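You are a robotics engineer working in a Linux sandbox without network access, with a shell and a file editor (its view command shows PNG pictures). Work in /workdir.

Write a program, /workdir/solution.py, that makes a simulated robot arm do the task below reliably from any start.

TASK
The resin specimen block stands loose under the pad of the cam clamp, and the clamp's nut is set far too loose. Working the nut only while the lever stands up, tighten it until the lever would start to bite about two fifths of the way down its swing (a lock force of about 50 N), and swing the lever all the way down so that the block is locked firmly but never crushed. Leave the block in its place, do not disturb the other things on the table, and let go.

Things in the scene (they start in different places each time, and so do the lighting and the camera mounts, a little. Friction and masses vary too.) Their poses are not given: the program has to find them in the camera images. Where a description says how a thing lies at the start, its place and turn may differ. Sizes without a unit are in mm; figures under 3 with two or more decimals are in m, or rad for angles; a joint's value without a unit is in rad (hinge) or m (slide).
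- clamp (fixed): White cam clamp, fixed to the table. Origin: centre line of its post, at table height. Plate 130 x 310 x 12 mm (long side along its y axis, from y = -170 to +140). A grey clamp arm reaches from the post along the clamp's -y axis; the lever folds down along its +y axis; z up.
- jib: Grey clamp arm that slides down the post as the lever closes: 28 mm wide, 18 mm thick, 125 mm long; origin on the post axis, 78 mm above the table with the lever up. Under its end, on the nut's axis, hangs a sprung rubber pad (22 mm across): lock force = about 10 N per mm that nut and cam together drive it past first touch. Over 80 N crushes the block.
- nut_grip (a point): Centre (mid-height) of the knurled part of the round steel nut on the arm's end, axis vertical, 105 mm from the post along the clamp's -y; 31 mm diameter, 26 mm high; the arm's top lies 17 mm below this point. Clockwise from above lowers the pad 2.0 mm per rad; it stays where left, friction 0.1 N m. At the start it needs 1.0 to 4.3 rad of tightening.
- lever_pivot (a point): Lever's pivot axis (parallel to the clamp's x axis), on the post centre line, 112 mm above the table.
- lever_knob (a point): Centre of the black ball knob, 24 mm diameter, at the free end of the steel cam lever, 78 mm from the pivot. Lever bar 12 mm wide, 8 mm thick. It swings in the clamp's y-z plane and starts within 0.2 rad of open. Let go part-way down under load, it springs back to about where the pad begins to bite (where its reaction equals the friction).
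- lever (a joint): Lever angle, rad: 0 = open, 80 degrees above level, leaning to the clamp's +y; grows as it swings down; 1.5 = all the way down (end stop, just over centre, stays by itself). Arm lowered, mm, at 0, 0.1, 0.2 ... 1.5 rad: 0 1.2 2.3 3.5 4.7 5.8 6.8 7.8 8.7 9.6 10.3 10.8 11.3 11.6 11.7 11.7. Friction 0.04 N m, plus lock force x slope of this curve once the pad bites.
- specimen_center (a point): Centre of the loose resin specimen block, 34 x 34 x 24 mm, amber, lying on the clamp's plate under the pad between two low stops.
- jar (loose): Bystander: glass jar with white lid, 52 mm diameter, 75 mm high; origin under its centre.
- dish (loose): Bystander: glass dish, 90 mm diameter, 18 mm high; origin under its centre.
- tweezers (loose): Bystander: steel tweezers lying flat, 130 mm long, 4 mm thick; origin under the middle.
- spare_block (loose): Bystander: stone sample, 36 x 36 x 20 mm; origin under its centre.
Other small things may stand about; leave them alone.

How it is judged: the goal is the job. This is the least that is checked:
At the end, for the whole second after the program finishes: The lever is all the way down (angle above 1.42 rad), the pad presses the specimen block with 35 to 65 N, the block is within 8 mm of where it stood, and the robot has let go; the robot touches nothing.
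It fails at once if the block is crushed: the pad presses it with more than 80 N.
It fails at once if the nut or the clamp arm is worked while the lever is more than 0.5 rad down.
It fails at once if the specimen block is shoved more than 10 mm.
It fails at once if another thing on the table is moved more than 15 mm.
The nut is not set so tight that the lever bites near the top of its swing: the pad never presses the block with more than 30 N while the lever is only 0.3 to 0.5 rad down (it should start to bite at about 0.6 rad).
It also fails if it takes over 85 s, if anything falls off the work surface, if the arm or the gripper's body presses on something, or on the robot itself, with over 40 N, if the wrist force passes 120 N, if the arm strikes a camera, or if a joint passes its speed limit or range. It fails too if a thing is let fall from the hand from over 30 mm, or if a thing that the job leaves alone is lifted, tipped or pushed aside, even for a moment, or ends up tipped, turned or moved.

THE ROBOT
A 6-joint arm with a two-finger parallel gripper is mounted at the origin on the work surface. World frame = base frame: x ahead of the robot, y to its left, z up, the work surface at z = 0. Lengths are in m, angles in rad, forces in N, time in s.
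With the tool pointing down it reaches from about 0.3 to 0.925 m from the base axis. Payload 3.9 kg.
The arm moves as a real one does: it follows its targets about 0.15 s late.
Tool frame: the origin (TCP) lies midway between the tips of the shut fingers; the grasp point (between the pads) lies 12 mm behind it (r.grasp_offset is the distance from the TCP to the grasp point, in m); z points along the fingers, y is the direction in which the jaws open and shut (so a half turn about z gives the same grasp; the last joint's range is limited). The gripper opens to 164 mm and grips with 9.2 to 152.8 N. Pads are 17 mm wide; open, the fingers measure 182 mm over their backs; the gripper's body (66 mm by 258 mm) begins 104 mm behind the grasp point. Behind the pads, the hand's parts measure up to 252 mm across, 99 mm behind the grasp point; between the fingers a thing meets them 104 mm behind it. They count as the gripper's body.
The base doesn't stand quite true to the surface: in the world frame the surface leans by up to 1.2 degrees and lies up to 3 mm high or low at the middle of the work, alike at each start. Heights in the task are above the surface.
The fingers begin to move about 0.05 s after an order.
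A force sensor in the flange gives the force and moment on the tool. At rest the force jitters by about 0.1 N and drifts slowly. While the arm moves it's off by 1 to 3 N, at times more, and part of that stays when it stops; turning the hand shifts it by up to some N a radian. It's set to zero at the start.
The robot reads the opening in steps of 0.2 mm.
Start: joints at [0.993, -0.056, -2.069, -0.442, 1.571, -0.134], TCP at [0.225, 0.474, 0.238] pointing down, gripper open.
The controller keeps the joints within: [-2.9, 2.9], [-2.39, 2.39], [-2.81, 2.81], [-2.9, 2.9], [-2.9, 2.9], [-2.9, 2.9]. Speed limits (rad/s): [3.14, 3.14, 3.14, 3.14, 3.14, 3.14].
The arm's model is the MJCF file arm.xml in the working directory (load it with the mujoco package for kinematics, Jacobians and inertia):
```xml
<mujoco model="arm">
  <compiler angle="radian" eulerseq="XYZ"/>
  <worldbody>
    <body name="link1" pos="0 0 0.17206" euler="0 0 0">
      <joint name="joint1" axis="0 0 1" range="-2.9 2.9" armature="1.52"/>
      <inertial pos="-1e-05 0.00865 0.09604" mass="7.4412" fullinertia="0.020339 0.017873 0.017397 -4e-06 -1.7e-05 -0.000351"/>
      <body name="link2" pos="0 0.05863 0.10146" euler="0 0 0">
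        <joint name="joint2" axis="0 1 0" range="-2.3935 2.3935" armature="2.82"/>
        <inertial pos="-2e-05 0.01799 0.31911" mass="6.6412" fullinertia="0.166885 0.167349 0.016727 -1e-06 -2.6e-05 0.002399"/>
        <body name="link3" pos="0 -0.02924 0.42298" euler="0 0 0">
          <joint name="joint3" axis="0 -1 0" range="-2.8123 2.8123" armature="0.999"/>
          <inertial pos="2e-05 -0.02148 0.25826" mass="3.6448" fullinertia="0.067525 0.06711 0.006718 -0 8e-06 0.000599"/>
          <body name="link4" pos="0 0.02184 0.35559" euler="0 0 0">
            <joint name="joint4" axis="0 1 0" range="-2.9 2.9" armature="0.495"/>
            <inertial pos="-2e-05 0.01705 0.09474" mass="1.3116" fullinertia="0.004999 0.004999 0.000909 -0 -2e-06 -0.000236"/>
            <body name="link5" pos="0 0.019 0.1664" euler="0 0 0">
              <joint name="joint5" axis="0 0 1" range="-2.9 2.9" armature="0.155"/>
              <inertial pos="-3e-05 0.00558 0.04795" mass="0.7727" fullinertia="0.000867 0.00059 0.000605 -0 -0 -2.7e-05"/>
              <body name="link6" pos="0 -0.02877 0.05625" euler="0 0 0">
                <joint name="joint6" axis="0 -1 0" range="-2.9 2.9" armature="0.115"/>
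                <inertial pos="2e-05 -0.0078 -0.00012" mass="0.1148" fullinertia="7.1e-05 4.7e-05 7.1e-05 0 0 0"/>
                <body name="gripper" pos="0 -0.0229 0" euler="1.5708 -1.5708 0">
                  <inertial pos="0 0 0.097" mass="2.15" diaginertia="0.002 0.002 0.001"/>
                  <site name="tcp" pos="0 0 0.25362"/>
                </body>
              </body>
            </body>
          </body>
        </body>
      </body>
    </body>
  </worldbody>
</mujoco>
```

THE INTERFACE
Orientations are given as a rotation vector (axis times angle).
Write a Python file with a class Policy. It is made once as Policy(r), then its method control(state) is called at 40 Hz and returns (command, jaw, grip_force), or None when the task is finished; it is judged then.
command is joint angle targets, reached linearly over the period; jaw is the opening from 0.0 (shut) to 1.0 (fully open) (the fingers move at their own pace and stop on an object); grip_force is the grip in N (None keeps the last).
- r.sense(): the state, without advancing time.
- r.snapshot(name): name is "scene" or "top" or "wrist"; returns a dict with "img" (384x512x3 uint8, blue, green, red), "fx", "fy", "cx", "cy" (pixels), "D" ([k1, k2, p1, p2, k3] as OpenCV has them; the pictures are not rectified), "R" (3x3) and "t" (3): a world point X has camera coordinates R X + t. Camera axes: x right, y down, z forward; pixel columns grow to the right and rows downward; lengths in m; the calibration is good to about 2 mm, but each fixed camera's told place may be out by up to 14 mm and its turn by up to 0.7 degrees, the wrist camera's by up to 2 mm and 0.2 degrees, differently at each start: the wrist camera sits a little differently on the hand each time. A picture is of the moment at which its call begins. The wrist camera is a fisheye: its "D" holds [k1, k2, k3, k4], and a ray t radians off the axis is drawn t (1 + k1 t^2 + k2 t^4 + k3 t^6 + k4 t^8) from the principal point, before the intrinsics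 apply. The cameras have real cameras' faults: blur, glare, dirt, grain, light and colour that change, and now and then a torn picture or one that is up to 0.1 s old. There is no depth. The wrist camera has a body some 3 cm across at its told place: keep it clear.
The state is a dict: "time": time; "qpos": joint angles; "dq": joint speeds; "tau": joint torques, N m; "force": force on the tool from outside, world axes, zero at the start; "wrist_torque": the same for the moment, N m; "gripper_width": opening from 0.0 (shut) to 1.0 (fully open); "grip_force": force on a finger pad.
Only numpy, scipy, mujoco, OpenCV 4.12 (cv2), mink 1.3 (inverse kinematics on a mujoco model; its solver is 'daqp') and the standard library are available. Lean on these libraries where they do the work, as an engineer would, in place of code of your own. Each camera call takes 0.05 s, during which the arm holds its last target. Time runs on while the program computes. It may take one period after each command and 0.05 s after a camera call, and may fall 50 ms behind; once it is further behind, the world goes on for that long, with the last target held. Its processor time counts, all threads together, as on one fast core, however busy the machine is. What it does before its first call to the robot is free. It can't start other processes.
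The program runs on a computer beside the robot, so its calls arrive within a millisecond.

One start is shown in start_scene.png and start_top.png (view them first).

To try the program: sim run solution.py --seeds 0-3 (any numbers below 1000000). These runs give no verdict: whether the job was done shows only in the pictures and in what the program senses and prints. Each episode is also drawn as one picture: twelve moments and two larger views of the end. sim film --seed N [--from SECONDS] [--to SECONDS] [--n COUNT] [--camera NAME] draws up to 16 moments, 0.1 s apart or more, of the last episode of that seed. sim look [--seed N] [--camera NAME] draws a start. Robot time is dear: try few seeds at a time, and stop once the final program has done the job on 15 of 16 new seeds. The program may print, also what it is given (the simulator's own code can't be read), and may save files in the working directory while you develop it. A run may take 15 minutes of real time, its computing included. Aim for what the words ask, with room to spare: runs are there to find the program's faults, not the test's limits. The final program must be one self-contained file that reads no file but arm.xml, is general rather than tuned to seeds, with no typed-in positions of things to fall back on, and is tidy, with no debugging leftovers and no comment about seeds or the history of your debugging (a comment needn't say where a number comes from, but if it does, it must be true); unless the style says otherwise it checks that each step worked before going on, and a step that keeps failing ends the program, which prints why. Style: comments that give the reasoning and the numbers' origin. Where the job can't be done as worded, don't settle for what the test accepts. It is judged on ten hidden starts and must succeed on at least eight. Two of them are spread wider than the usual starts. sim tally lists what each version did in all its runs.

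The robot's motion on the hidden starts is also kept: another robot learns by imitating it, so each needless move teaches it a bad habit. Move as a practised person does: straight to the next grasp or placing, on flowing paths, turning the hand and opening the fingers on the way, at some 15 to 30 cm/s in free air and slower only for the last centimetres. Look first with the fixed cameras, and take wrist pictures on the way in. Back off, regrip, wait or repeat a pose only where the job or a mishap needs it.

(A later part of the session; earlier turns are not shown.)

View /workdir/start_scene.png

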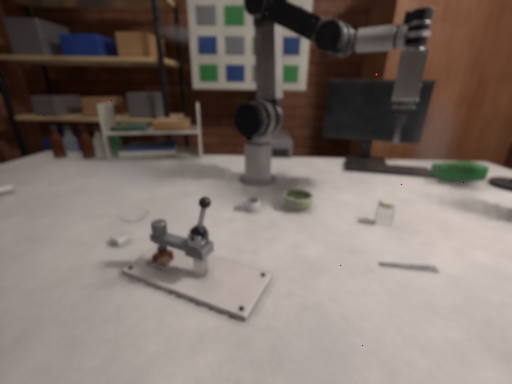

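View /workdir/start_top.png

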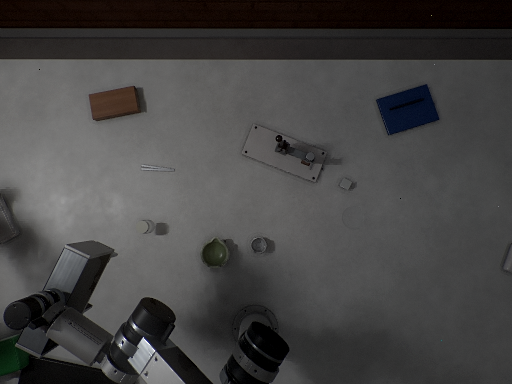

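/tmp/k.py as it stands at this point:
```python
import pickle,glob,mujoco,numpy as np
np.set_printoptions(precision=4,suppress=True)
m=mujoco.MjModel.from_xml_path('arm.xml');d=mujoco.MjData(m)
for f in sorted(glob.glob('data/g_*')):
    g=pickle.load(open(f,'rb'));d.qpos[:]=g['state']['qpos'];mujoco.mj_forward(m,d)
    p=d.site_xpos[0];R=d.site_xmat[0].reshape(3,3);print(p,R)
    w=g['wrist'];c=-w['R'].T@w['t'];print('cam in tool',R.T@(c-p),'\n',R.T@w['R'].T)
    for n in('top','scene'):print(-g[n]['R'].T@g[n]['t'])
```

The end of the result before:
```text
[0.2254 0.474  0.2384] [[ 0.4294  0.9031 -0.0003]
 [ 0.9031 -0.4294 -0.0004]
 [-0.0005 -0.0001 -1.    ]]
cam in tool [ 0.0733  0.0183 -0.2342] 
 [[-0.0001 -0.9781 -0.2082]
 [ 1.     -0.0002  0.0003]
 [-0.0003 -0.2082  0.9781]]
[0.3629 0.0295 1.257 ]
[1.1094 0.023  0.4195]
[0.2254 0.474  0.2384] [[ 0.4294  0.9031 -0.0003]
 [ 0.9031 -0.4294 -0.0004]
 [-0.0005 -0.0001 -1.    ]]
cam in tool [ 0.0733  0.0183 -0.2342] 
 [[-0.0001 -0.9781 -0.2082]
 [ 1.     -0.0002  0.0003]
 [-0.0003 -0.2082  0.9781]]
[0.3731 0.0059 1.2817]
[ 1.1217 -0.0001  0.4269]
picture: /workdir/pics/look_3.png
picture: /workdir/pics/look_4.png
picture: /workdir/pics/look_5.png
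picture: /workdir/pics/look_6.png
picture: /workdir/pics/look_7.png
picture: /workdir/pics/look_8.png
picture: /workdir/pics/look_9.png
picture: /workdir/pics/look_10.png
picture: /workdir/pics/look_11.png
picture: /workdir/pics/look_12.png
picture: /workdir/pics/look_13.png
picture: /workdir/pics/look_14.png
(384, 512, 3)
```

```bash
cd /workdir; python -c "
import cv2,numpy as np
I=[cv2.imread(f'pics/look_{i}.png') for i in range(3,15)]
cv2.imwrite('/tmp/a.png',np.vstack([np.hstack(I[i:i+3]) for i in range(0,12,3)]))"
```

View /tmp/a.png

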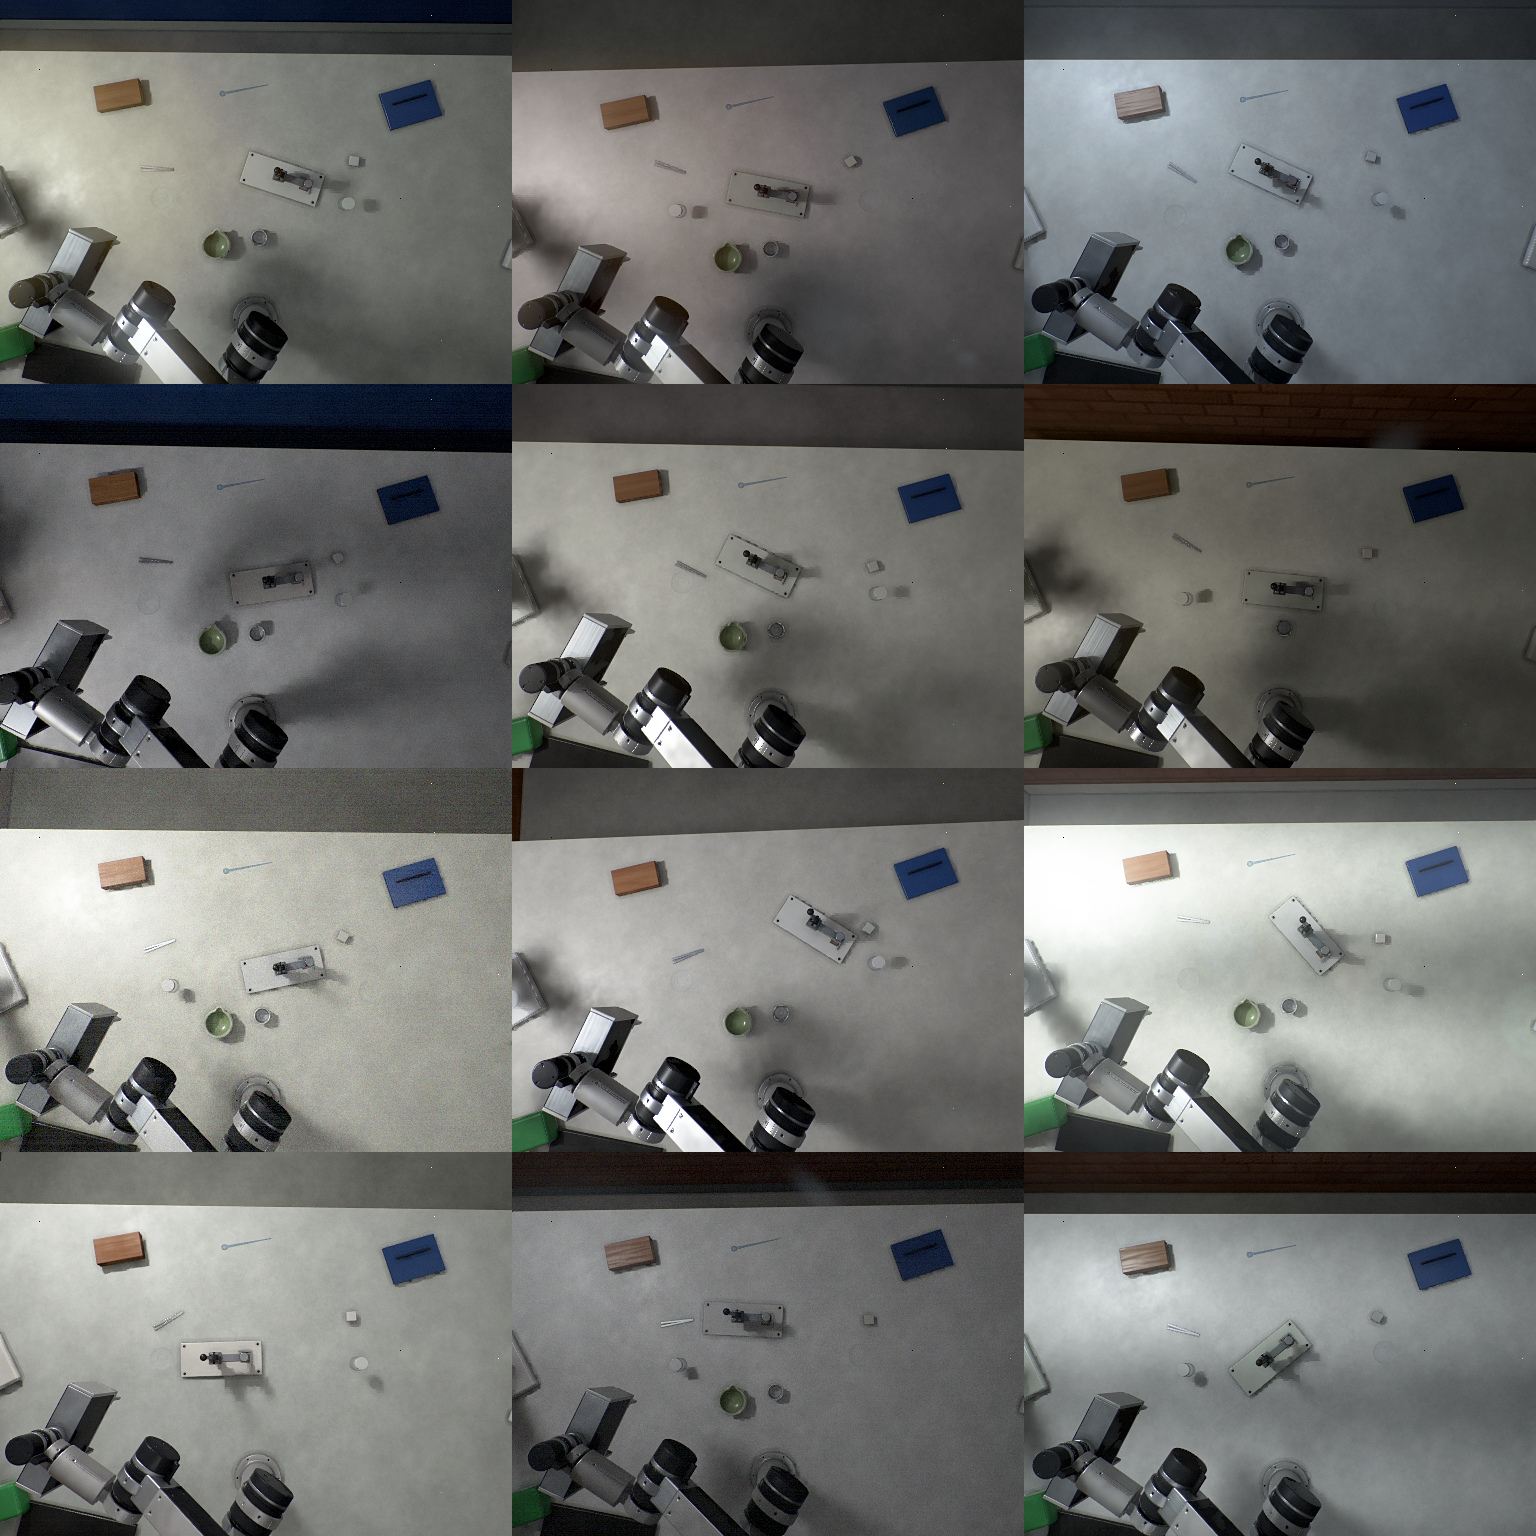

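```bash
cd /workdir; cat > /tmp/k.py <<'E'
import pickle,glob,numpy as np,cv2
np.set_printoptions(precision=4,suppress=True)
for f in sorted(glob.glob('data/g_*')):
    s=pickle.load(open(f,'rb'))['top']
    g=cv2.medianBlur(s['img'],1).mean(2).astype('f4')
    L=np.log(cv2.GaussianBlur(g,(0,0),0.8)+5)
    bh=cv2.morphologyEx(L,cv2.MORPH_BLACKHAT,np.ones((7,7)))
    for k in (np.ones((1,7)),np.ones((7,1)),np.eye(7),np.eye(7)[::-1]): bh=np.minimum(bh,cv2.morphologyEx(L,cv2.MORPH_BLACKHAT,k.astype('u1')))
    pk=(bh==cv2.dilate(bh,np.ones((5,5))))&(bh>0.15)
    for v,u in zip(*np.nonzero(pk)):
        if not(100<v<230 and 180<u<360):continue
        w=bh[v-2:v+3,u-2:u+3];yy,xx=np.mgrid[-2:3,-2:3];uu=u+(w*xx).sum()/w.sum();vv=v+(w*yy).sum()/w.sum()
        c=-s['R'].T@s['t'];d=s['R'].T@[(uu-s['cx'])/s['fx'],(vv-s['cy'])/s['fy'],1]
        print(u,v,bh[v,u].round(2),c+d*(0.013-c[2])/d[2])
    print()
E
python /tmp/k.py
```

```text
268 141 0.46 [ 0.7055 -0.0417  0.013 ]
195 142 0.4 [0.6964 0.2373 0.013 ]
221 144 0.33 [0.6894 0.1385 0.013 ]
227 152 0.2 [0.6603 0.1151 0.013 ]
260 152 0.19 [ 0.6593 -0.0097  0.013 ]
256 158 0.15 [0.6402 0.0022 0.013 ]
268 167 0.27 [ 0.6014 -0.0447  0.013 ]
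196 168 0.32 [0.5931 0.2329 0.013 ]
355 170 0.17 [ 0.5966 -0.3784  0.013 ]
358 173 0.16 [ 0.5876 -0.3897  0.013 ]

233 146 0.48 [0.695  0.0937 0.013 ]
242 146 0.16 [0.6974 0.0601 0.013 ]
252 150 0.33 [0.6809 0.0203 0.013 ]
261 153 0.3 [ 0.6658 -0.0147  0.013 ]
252 158 0.58 [0.6452 0.0218 0.013 ]
260 166 0.34 [ 0.615  -0.0127  0.013 ]
298 169 0.19 [ 0.6042 -0.1583  0.013 ]
299 174 0.56 [ 0.5846 -0.1657  0.013 ]
303 178 0.2 [ 0.5694 -0.1787  0.013 ]
288 182 0.33 [ 0.5533 -0.1198  0.013 ]
350 186 0.17 [ 0.5407 -0.362   0.013 ]
297 192 0.29 [ 0.5145 -0.1564  0.013 ]
289 199 0.54 [ 0.4881 -0.1245  0.013 ]
293 201 0.23 [ 0.4801 -0.1413  0.013 ]
```

```bash
cd /workdir; cat > dev/base.py <<'E'
import pickle, time, itertools
import cv2, mink, mujoco, numpy as np
from scipy.spatial.transform import Rotation as Rot, Slerp
cv2.setNumThreads(1)
DT=0.025
SCREWS=np.array([[-.053,-.158,.013],[.053,-.158,.013],[.053,.128,.013],[-.053,.128,.013]])
def spots(img,size,thr):
    L=np.log(cv2.GaussianBlur(img.mean(2).astype('f4'),(0,0),0.8)+5)
    e=np.eye(size,dtype='u1')
    bh=np.min([cv2.morphologyEx(L,cv2.MORPH_BLACKHAT,k) for k in (np.ones((1,size),'u1'),np.ones((size,1),'u1'),e,e[::-1].copy())],0)
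    v,u=np.nonzero((bh==cv2.dilate(bh,np.ones((5,5))))&(bh>thr))
    return np.c_[u,v].astype(float),bh[v,u],L
def coarse(s):
    uv,w,L=spots(s['img'],7,0.12)
    c=-s['R'].T@s['t'];d=np.c_[(uv-[s['cx'],s['cy']])/s['fx'],np.ones(len(uv))]@s['R']
    P=(c+d*((0.013-c[2])/d[:,2:]))[:,:2]
    k=(P[:,0]>.25)&(np.linalg.norm(P,axis=1)<1.0);P=P[k];w=w[k]
    D=np.linalg.norm(P[:,None]-P,axis=2);best=(-1,)
    for i,j in zip(*np.nonzero(abs(D-.286)<.013)):
        y=(P[j]-P[i])/D[i,j];x=np.array([y[1],-y[0]])
        Q=np.array([P[i]+.106*x,P[j]+.106*x]);e=np.linalg.norm(Q[:,None]-P,axis=2);n=e.argmin(1)
        if e.min(1).max()>.009:continue
        ids=[i,n[0],n[1],j];p=P[ids];y=p[2]+p[3]-p[0]-p[1];y/=np.linalg.norm(y)
        R=np.array([[y[1],y[0],0],[-y[0],y[1],0],[0,0,1]]);o=np.r_[p.mean(0)+.015*y,0]
        def val(X):
            q=s['R']@(o+R@X)+s['t'];return L[int(round(q[1]/q[2]*s['fx']+s['cy'])),int(round(q[0]/q[2]*s['fx']+s['cx']))]
        sc=w[ids].min()+np.mean([val([0,yy,.02]) for yy in(.08,.1,.11)])-np.mean([val([0,yy,.085]) for yy in(-.03,-.05,-.07)])
        if sc>best[0]:best=(sc,o,R)
    return best
class Arm:
    def __init__(s):
        s.m=mujoco.MjModel.from_xml_path('arm.xml');s.c=mink.Configuration(s.m)
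        s.t=mink.FrameTask('tcp','site',1.,.3,lm_damping=1e-3);s.lim=[mink.ConfigurationLimit(s.m)]
    def fk(s,q):
        s.c.update(q);return s.c.data.site_xpos[0].copy(),s.c.data.site_xmat[0].reshape(3,3).copy()
    def ik(s,p,R,q,n=3):
        s.c.update(q);s.t.set_target(mink.SE3.from_rotation_and_translation(mink.SO3.from_matrix(R),p))
        for _ in range(n): s.c.integrate_inplace(mink.solve_ik(s.c,[s.t],1.,'daqp',1e-8,limits=s.lim),1.)
        return s.c.q
def down(a):
    return Rot.from_euler('z',a).as_matrix()@np.diag([1.,-1,-1])
class Base:
    def __init__(s,r):
        s.r=r;s.arm=Arm();s.st=r.sense();s.q=s.st['qpos'].copy();s.jaw=1.;s.f=40.;s.g=s.run();s.log=[];s.shots=[];s.tag=''
    def control(s,st):
        s.st=st;s.log.append((s.tag,s.q.copy(),st))
        try: next(s.g)
        except StopIteration:
            pickle.dump((s.log,s.shots),open('data/%s.pkl'%s.name,'wb'));return None
        return s.q,s.jaw,s.f
    def shot(s,n='wrist'):
        st=s.r.sense();x=s.r.snapshot(n);x['q']=st['qpos'];x['time']=st['time'];x['tag']=s.tag;x['name']=n;s.shots.append(x);return x
    def wait(s,T):
        for _ in range(int(T/DT)): yield
    def path(s,f,T):
        n=int(T/DT)
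        for i in range(1,n+1):
            u=i/n;s.q=s.arm.ik(*f(u*u*(3-2*u)),s.q);yield
    def move(s,p,R,T):
        p0,R0=s.arm.fk(s.q);rv=Rot.from_matrix(R@R0.T).as_rotvec()
        yield from s.path(lambda u:(p0+u*(p-p0),Rot.from_rotvec(u*rv).as_matrix()@R0),T)
E
cat > dev/e1_.py <<'E'
class Policy(Base):
    name='e1'
    def run(s):
        sc,o,C=coarse(s.shot('top'));s.shot('scene');print(sc,o,C)
        yaw=np.arctan2(C[1,0],C[0,0]);pad=o+C@[0,-.105,.045]
        cam=np.array([.0733,.0183,-.2342])
        # high view
        views=[(o+C@[-.06,0,.23],down(yaw))]
        for el,dist,off,az in ((50,.33,0,0),(35,.30,0.0,0),(25,.28,0.0,0),(35,.30,0,50)):
            el=np.radians(el);a=yaw+np.pi+np.radians(az)
            ray=np.array([np.cos(a)*np.cos(el),np.sin(a)*np.cos(el),-np.sin(el)])
            R=Rot.from_euler('z',a).as_matrix()@Rot.from_euler('y',-(np.pi/2-el+np.radians(10))).as_matrix()@down(np.pi)
            p=pad-dist*ray-R@cam;views.append((p,R))
        for p,R in views:print(np.round(C.T@(p-o),3))
        s.views=views
        for k,(p,R) in enumerate(views[:1]):
            yield from s.move(p,R,2.5);yield from s.wait(.4);s.shot();yield
E
python - <<'E'
import sys;sys.path.insert(0,'dev')
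from base import *
import glob
np.set_printoptions(precision=3,suppress=True)
g=pickle.load(open(sorted(glob.glob('data/g_*'))[0],'rb'))
print(coarse(g['top']))
for i in range(3,15):
    s=dict(g['top']);s['img']=cv2.imread(f'pics/look_{i}.png');b=coarse(s);print(b[0],b[1:] and (b[1],np.degrees(np.arctan2(b[2][1,0],b[2][0,0]))))
A=Arm();q=g['state']['qpos']
for a in (0,1,2,3,-1,-2,-3):
    qq=q
    for u in np.linspace(0,1,40): qq=A.ik(np.array([.225,.474,.238])*(1-u)+u*np.array([.55,-.1,.1]),down(1.127*(1-u)+u*a),qq)
    print(a,qq)
E
```

```text
(np.float32(0.78138685), array([0.649, 0.111, 0.   ]), array([[ 0.999, -0.034,  0.   ],
       [ 0.034,  0.999,  0.   ],
       [ 0.   ,  0.   ,  1.   ]]))
0.7829232 (array([ 0.557, -0.111,  0.   ]), np.float64(162.095013354267))
-1 ()
0.79205894 (array([0.57 , 0.027, 0.   ]), np.float64(156.70317678734085))
1.2446642 (array([ 0.478, -0.043,  0.   ]), np.float64(9.521233202541833))
1.4168813 (array([0.539, 0.025, 0.   ]), np.float64(155.2726245541311))
-1 ()
1.2207751 (array([ 0.478, -0.116,  0.   ]), np.float64(-167.6116941114801))
1.2669411 (array([ 0.641, -0.165,  0.   ]), np.float64(-31.119456067661176))
1.250793 (array([ 0.615, -0.088,  0.   ]), np.float64(-48.45694452215807))
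1.5471964 (array([0.449, 0.118, 0.   ]), np.float64(-177.52625426701098))
1.0602417 (array([0.601, 0.114, 0.   ]), np.float64(-1.3762324737962646))
1.4344251 (array([0.463, 0.03 , 0.   ]), np.float64(-139.775937568762))
0 [-0.306  0.26  -2.203 -0.893  1.571 -0.306]
1 [-0.306  0.26  -2.203 -0.893  1.571 -1.306]
2 [-0.306  0.26  -2.203 -0.893  1.571 -2.306]
3 [-0.156  0.276 -2.175 -0.863  1.43  -2.9  ]
-1 [-0.306  0.26  -2.203 -0.893  1.571  0.694]
-2 [-0.306  0.26  -2.203 -0.893  1.571  1.694]
-3 [-0.306  0.26  -2.203 -0.893  1.571  2.694]
```

```bash
cd /workdir; cat >> dev/base.py <<'E'
CAM=np.array([.0733,.0183,-.2342])
def view(o,C,az,el,dist,off):
    "camera stands at azimuth az (clamp frame) from the pad"
    yaw=np.arctan2(C[1,0],C[0,0]);pad=o+C@[0,-.105,.045];el=np.radians(el);a=yaw+np.radians(az)
    back=np.array([np.cos(a)*np.cos(el),np.sin(a)*np.cos(el),np.sin(el)])
    R=Rot.from_euler('z',a).as_matrix()@Rot.from_euler('y',np.pi/2-el-np.radians(off)).as_matrix()@down(0)
    return pad+dist*back-R@CAM,R
E
python - <<'E'
import sys;sys.path.insert(0,'dev')
from base import *
np.set_printoptions(precision=3,suppress=True)
A=Arm();q0=np.array([0.993, -0.056, -2.069, -0.442, 1.571, -0.134])
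for x,y,yw in((.649,.111,0),(.45,0,0),(.7,-.15,-.8),(.7,-.15,.8)):
  o=np.array([x,y,0]);C=Rot.from_euler('z',yw).as_matrix();print(o,yw)
  for az,el,d,off in((0,30,.29,10),(20,30,.29,10),(-30,30,.27,10),(-60,30,.26,10),(-90,30,.25,10),(0,20,.29,10)):
    p,R=view(o,C,az,el,d,off);p0,R0=A.fk(q0);q=q0;rv=Rot.from_matrix(R@R0.T).as_rotvec()
    for u in np.linspace(0,1,40):q=A.ik(p0+u*(p-p0),Rot.from_rotvec(u*rv).as_matrix()@R0,q)
    print(az,el,C.T@(p-o),q,np.linalg.norm(A.fk(q)[0]-p).round(4))
E
```

```text
[0.649 0.111 0.   ] 0
0 30 [ 0.025 -0.087  0.096] [-0.051  1.421  0.202  1.224  1.532 -0.033] 0.0103
20 30 [ 0.017 -0.079  0.096] [ 0.047  1.159 -0.365  0.896  1.341 -0.198] 0.0
-30 30 [ 0.015 -0.093  0.086] [-0.194  1.055 -0.61   0.751  1.821  0.216] 0.0
-60 30 [ 0.015 -0.095  0.081] [-0.322  0.811 -1.163  0.324  2.104  0.518] 0.0
-90 30 [ 0.018 -0.095  0.076] [-0.416  0.618 -1.733 -0.331  2.347  0.969] 0.0
0 20 [ 0.033 -0.087  0.091] [-0.05   2.342  2.139  2.372  1.529 -0.027] 0.4573
[0.45 0.   0.  ] 0
0 30 [ 0.025 -0.087  0.096] [-0.22   0.621 -1.407  0.404  1.403 -0.143] 0.0
20 30 [ 0.017 -0.079  0.096] [-0.102  0.556 -1.539  0.296  1.231 -0.302] 0.0
-30 30 [ 0.015 -0.093  0.086] [-0.405  0.604 -1.464  0.372  1.662  0.077] 0.0
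-60 30 [ 0.015 -0.095  0.081] [-0.58   0.509 -1.673  0.206  1.923  0.314] 0.0
-90 30 [ 0.018 -0.095  0.076] [-0.735  0.361 -2.022 -0.139  2.175  0.618] 0.0
0 20 [ 0.033 -0.087  0.091] [-0.209  0.807 -1.142  0.66   1.39  -0.106] 0.0
[ 0.7  -0.15  0.  ] -0.8
0 30 [ 0.025 -0.087  0.096] [-0.528  1.184 -0.321  0.92   1.778  0.177] 0.0135
20 30 [ 0.017 -0.079  0.096] [-0.43   1.481  0.334  1.296  1.587  0.014] 0.0314
-30 30 [ 0.015 -0.093  0.086] [-0.657  0.893 -0.977  0.454  2.064  0.468] 0.0
-60 30 [ 0.015 -0.095  0.081] [-0.759  0.66  -1.59  -0.174  2.317  0.887] 0.0
-90 30 [ 0.018 -0.095  0.076] [-0.838  1.838 -0.839 -2.846  2.9   -2.9  ] 0.0411
0 20 [ 0.033 -0.087  0.091] [-0.539  1.646  0.542  1.497  1.796  0.133] 0.0945
[ 0.7  -0.15  0.  ] 0.8
0 30 [ 0.025 -0.087  0.096] [-0.101  1.297 -0.171  0.74   0.927 -0.682] 0.0
20 30 [ 0.017 -0.079  0.096] [-0.058  0.916 -1.097 -0.042  0.773 -1.036] 0.0
-30 30 [ 0.015 -0.093  0.086] [-0.208  0.695 -1.494  0.192  1.206 -0.327] 0.2994
-60 30 [ 0.015 -0.095  0.081] [-0.323  1.399  0.073  1.114  1.513 -0.049] 0.1314
-90 30 [ 0.018 -0.095  0.076] [-0.438  2.322  2.057  2.146  1.825  0.22 ] 0.4758
0 20 [ 0.033 -0.087  0.091] [-0.05   0.764 -0.961  0.662  0.851 -0.54 ] 0.2009
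```

```bash
cd /workdir; cat > dev/e1_.py <<'E'
class Policy(Base):
    name='e1'
    def run(s):
        sc,o,C=coarse(s.shot('top'));s.shot('scene');print(sc,o,C)
        if C[0,0]<0: o=o+C@[0,-.03,0];C=C@np.diag([-1,-1,1])
        yaw=np.arctan2(C[1,0],C[0,0]);s.jaw=.5
        views=[(o+C@[-.06,0.05,.23],down(yaw+.6)),(o+C@[-.02,-.11,.23],down(yaw))]+[view(o,C,*v) for v in((0,50,.37,10),(0,33,.35,10),(-30,30,.34,10),(-60,30,.33,10),(-80,22,.33,10))]
        for k,(p,R) in enumerate(views):
            yield from s.move(p,R,2.2 if k==0 else 1.4);yield from s.wait(.4);s.shot();yield;s.shot();yield
E
cat dev/base.py dev/e1_.py > dev/e1.py; sim run dev/e1.py --seeds 1; ls pics
```

```text
seed 1: stopped at 7.82 s: joint 3 passed its speed limit (7.82 s)
  peaks (forces smoothed over 0.04 s; joint_speed as a share of its limit): {'wrist_N': 27.12, 'joint_speed': 1.47}
  printed:
    0.78138685 [0.64868358 0.11129862 0.        ] [[ 0.99943546 -0.03359698  0.        ]
     [ 0.03359698  0.99943546  0.        ]
     [ 0.          0.          1.        ]]
seed 1 drawn, picture: /workdir/pics/film_3_1.png
1 run
film_3_1.png
look_1.png
look_10.png
look_11.png
look_12.png
look_13.png
look_14.png
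look_2.png
look_3.png
look_4.png
look_5.png
look_6.png
look_7.png
look_8.png
look_9.png
```

View /workdir/pics/film_3_1.png

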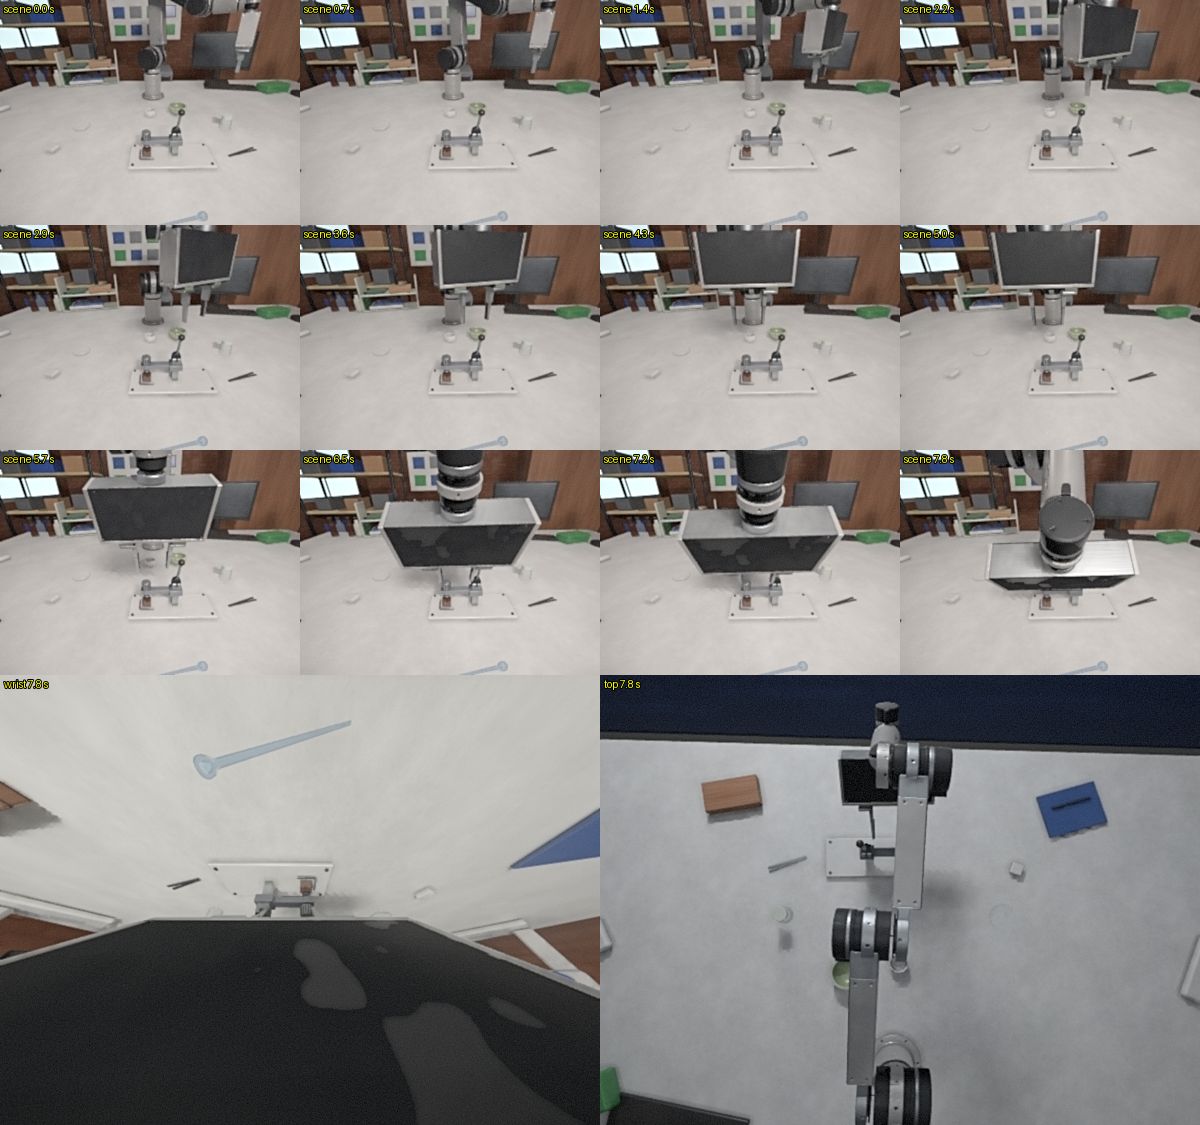

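```bash
cd /workdir; sed -i "s/s.shots.append(x);return x/s.shots.append(x);pickle.dump(x,open('data\/%s_%02d.pkl'%(s.name,len(s.shots)),'wb'));return x/" dev/base.py
sed -i 's/((0,50,.37,10),(0,33,.35,10),(-30,30,.34,10),(-60,30,.33,10),(-80,22,.33,10))/((0,50,.35,0),(0,33,.33,0),(0,18,.33,0),(-40,25,.30,0),(-75,25,.28,0))/' dev/e1_.py
cat dev/base.py dev/e1_.py > dev/e1.py; sim run dev/e1.py --seeds 12
cat > dev/crop.py <<'E'
import sys,pickle,cv2,numpy as np
T=[]
for f in sys.argv[1:]:
    s=pickle.load(open(f,'rb'));T.append(cv2.resize(s['img'][95:235,150:350],None,fx=4,fy=4,interpolation=cv2.INTER_CUBIC))
while len(T)%2:T.append(T[0]*0)
cv2.imwrite('/tmp/a.png',np.vstack([np.hstack(T[i:i+2]) for i in range(0,len(T),2)]))
E
python dev/crop.py data/e1_{05,07,09,11,13,15}.pkl
```

View /tmp/a.png

```text
seed 12: ran (15.7 s)
  peaks (forces smoothed over 0.04 s; joint_speed as a share of its limit): {'wrist_N': 1.11, 'joint_speed': 0.27}
  printed:
    1.5177994 [0.43913869 0.14167257 0.        ] [[-0.9993649   0.03563412  0.        ]
     [-0.03563412 -0.9993649   0.        ]
     [ 0.          0.          1.        ]]
seed 12 drawn, picture: /workdir/pics/film_4_12.png
1 run
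```

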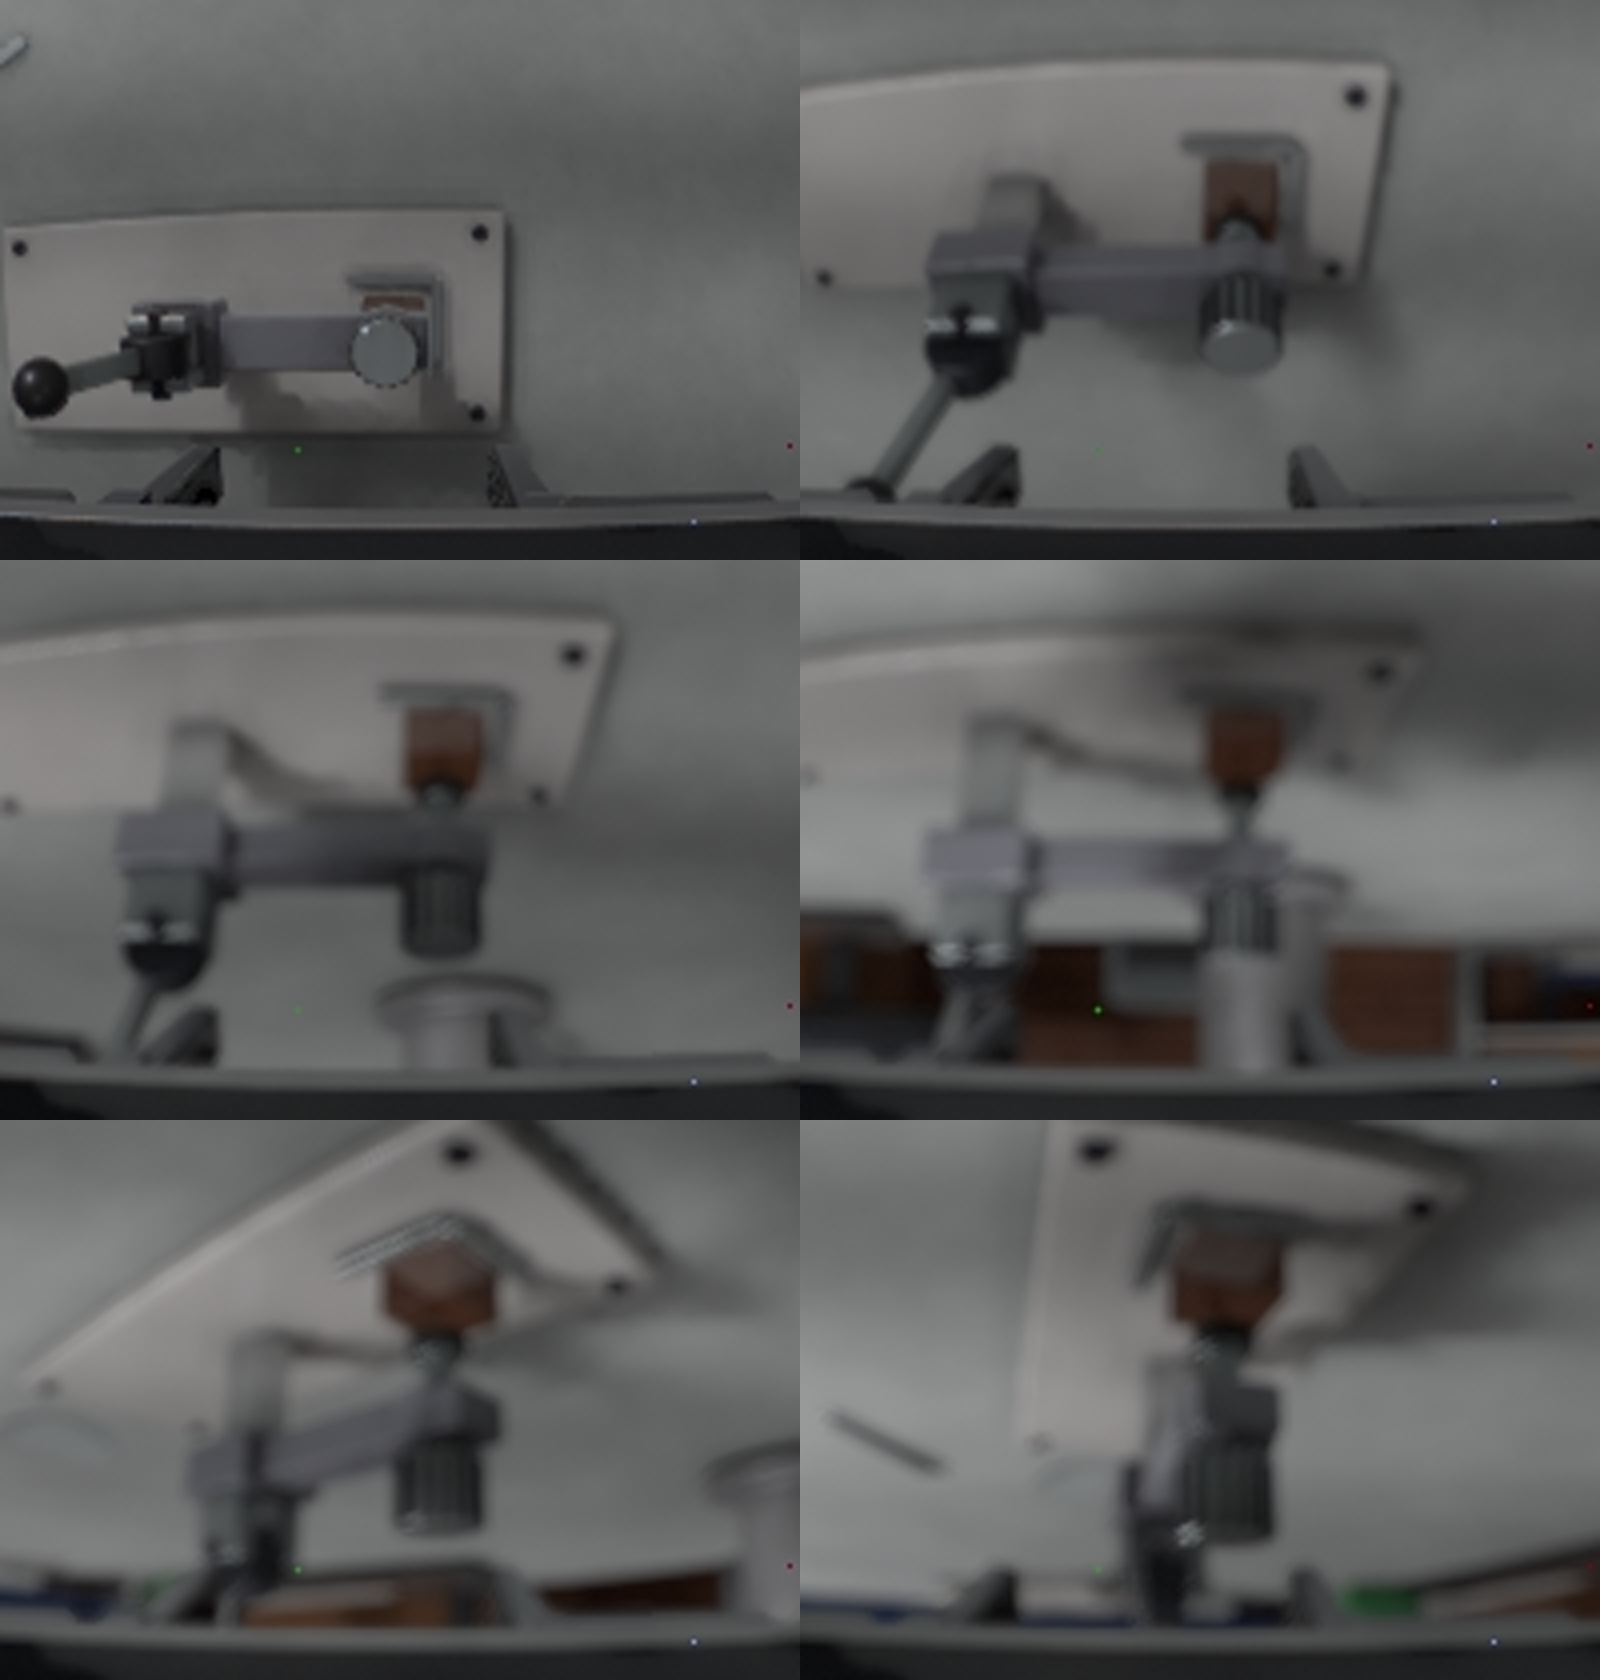

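```bash
cd /workdir; cat > /tmp/k.py <<'E'
import sys;sys.path.insert(0,'dev')
from base import *
from scipy.optimize import least_squares
np.set_printoptions(precision=4,suppress=True)
L=lambda i:pickle.load(open('data/e1_%02d.pkl'%i,'rb'))
def proj(s,X):
    K=np.array([[s['fx'],0,s['cx']],[0,s['fy'],s['cy']],[0,0,1]])
    return cv2.fisheye.projectPoints((X@s['R'].T+s['t'])[None],np.zeros(3),np.zeros(3),K,np.array(s['D'],float))[0][0]
_,o,C=coarse(L(1));o=o+C@[0,-.03,0];C=C@np.diag([-1,-1,1]);print(o)
obs=[]
for i in range(3,17):
    s=L(i);uv,w,Lg=spots(s['img'],11,.08);p=proj(s,o+SCREWS@C.T)
    print(i,s['time'],cv2.Laplacian(cv2.GaussianBlur(Lg,(0,0),.7)[100:200,150:350],cv2.CV_32F).std())
    for k in range(4):
        e=np.linalg.norm(uv-p[k],axis=1);j=e.argmin()
        if e[j]<13 and i<11:
            u,v=uv[j].astype(int);P=np.exp(Lg[v-5:v+6,u-5:u+6]);W=np.clip((np.median(P)+P.min())/2*1.1-P,0,None);yy,xx=np.mgrid[-5:6,-5:6];W*=xx**2+yy**2<17
            c=np.array([u+(W*xx).sum()/W.sum(),v+(W*yy).sum()/W.sum()]);obs.append((s,k,c));print('  ',k,c,c-p[k])
for k in range(4):
    O=[x for x in obs if x[1]==k]
    r=least_squares(lambda X:np.concatenate([proj(s,X[None])[0]-c for s,_,c in O]),o+C@SCREWS[k],loss='soft_l1',f_scale=.3);print(k,r.x,C.T@(r.x-o),r.fun.round(1))
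cv2.imwrite('/tmp/a.png',np.vstack([cv2.resize(L(i)['img'][:240],None,fx=2.5,fy=2.5,interpolation=cv2.INTER_CUBIC) for i in(3,6)]))
E
python /tmp/k.py
```

View /tmp/a.png

```text
[0.4381 0.1717 0.    ]
3 2.7 0.035730775
   1 [341.6801 197.5046] [1.8419 2.9638]
   2 [248.8518 128.9853] [4.3614 4.4474]
   3 [nan nan] [nan nan]
4 2.775 0.035429224
   1 [341.6965 197.5822] [1.8668 3.039 ]
   2 [248.8664 129.0021] [4.3868 4.4572]
   3 [nan nan] [nan nan]
5 4.625 0.044103492
   0 [268.6519 198.4269] [3.0622 0.2106]
   1 [269.5126 152.7965] [3.4872 0.3404]
   2 [154.3931 156.6104] [4.163  0.2066]
   3 [158.731  195.8322] [ 5.6763 -1.9852]
6 4.7 0.04411429
   0 [268.643  198.3975] [3.0609 0.1658]
   1 [269.5098 152.874 ] [3.4955 0.3998]
   2 [154.3756 156.6483] [4.1478 0.2197]
   3 [157.9399 195.7541] [ 4.8846 -2.0851]
7 6.55 0.03128747
   0 [282.411  162.7056] [4.004  0.4518]
   1 [288.5492 118.8432] [5.0188 0.9439]
   2 [139.5025 126.612 ] [ 5.8264 -0.6122]
   3 [155.659  164.3633] [ 5.4674 -0.8467]
8 6.625 0.03151943
   0 [282.4656 162.7727] [4.022  0.5378]
   1 [288.5951 118.8306] [5.0163 0.9518]
   2 [139.4978 126.484 ] [ 5.8059 -0.7073]
   3 [155.6055 164.3912] [ 5.398  -0.7909]
9 8.475 0.027553162
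   0 [284.2236 154.6411] [4.5086 1.0504]
   1 [292.9585 118.4096] [5.5312 1.1964]
   2 [129.1985 127.2084] [ 6.2269 -1.1935]
   3 [151.9746 156.7142] [ 5.5731 -0.8746]
10 8.55 0.027002966
   0 [284.1975 154.2511] [4.4808 0.6622]
   1 [292.9551 118.5792] [5.5247 1.3669]
   2 [129.2028 127.4896] [ 6.24   -0.9131]
   3 [151.9357 156.2919] [ 5.5394 -1.2957]
11 10.4 0.027468977
12 10.475 0.026601253
13 12.325 0.025681088
14 12.4 0.025752846
15 14.25 0.029286202
16 14.325 0.029010754
0 [0.3911 0.0037 0.0147] [-0.0529 -0.1662  0.0147] [ 0.5 -0.1  0.5 -0.   0.   0.1 -0.   0.  -0.3 -0.3 -0.3  0.1]
1 [0.4956 0.0069 0.0136] [ 0.0516 -0.1667  0.0136] [ 0.3 -0.5  0.2 -0.6  0.4  0.3  0.4  0.3 -0.1  0.1 -0.1  0.1 -0.1 -0.
 -0.1 -0.2]
2 [0.4851 0.2882 0.0115] [0.0511 0.1148 0.0115] [ 0.  -0.5 -0.  -0.6  0.5  0.2  0.5  0.2  0.   0.1  0.1  0.2 -0.1  0.1
 -0.1 -0.1]
/tmp/k.py:18: RuntimeWarning: invalid value encountered in scalar divide
  c=np.array([u+(W*xx).sum()/W.sum(),v+(W*yy).sum()/W.sum()]);obs.append((s,k,c));print('  ',k,c,c-p[k])
Traceback (most recent call last):
  File "/tmp/k.py", line 21, in <module>
    r=least_squares(lambda X:np.concatenate([proj(s,X[None])[0]-c for s,_,c in O]),o+C@SCREWS[k],loss='soft_l1',f_scale=.3);print(k,r.x,C.T@(r.x-o),r.fun.round(1))
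ValueError: Residuals are not finite in the initial point.
```

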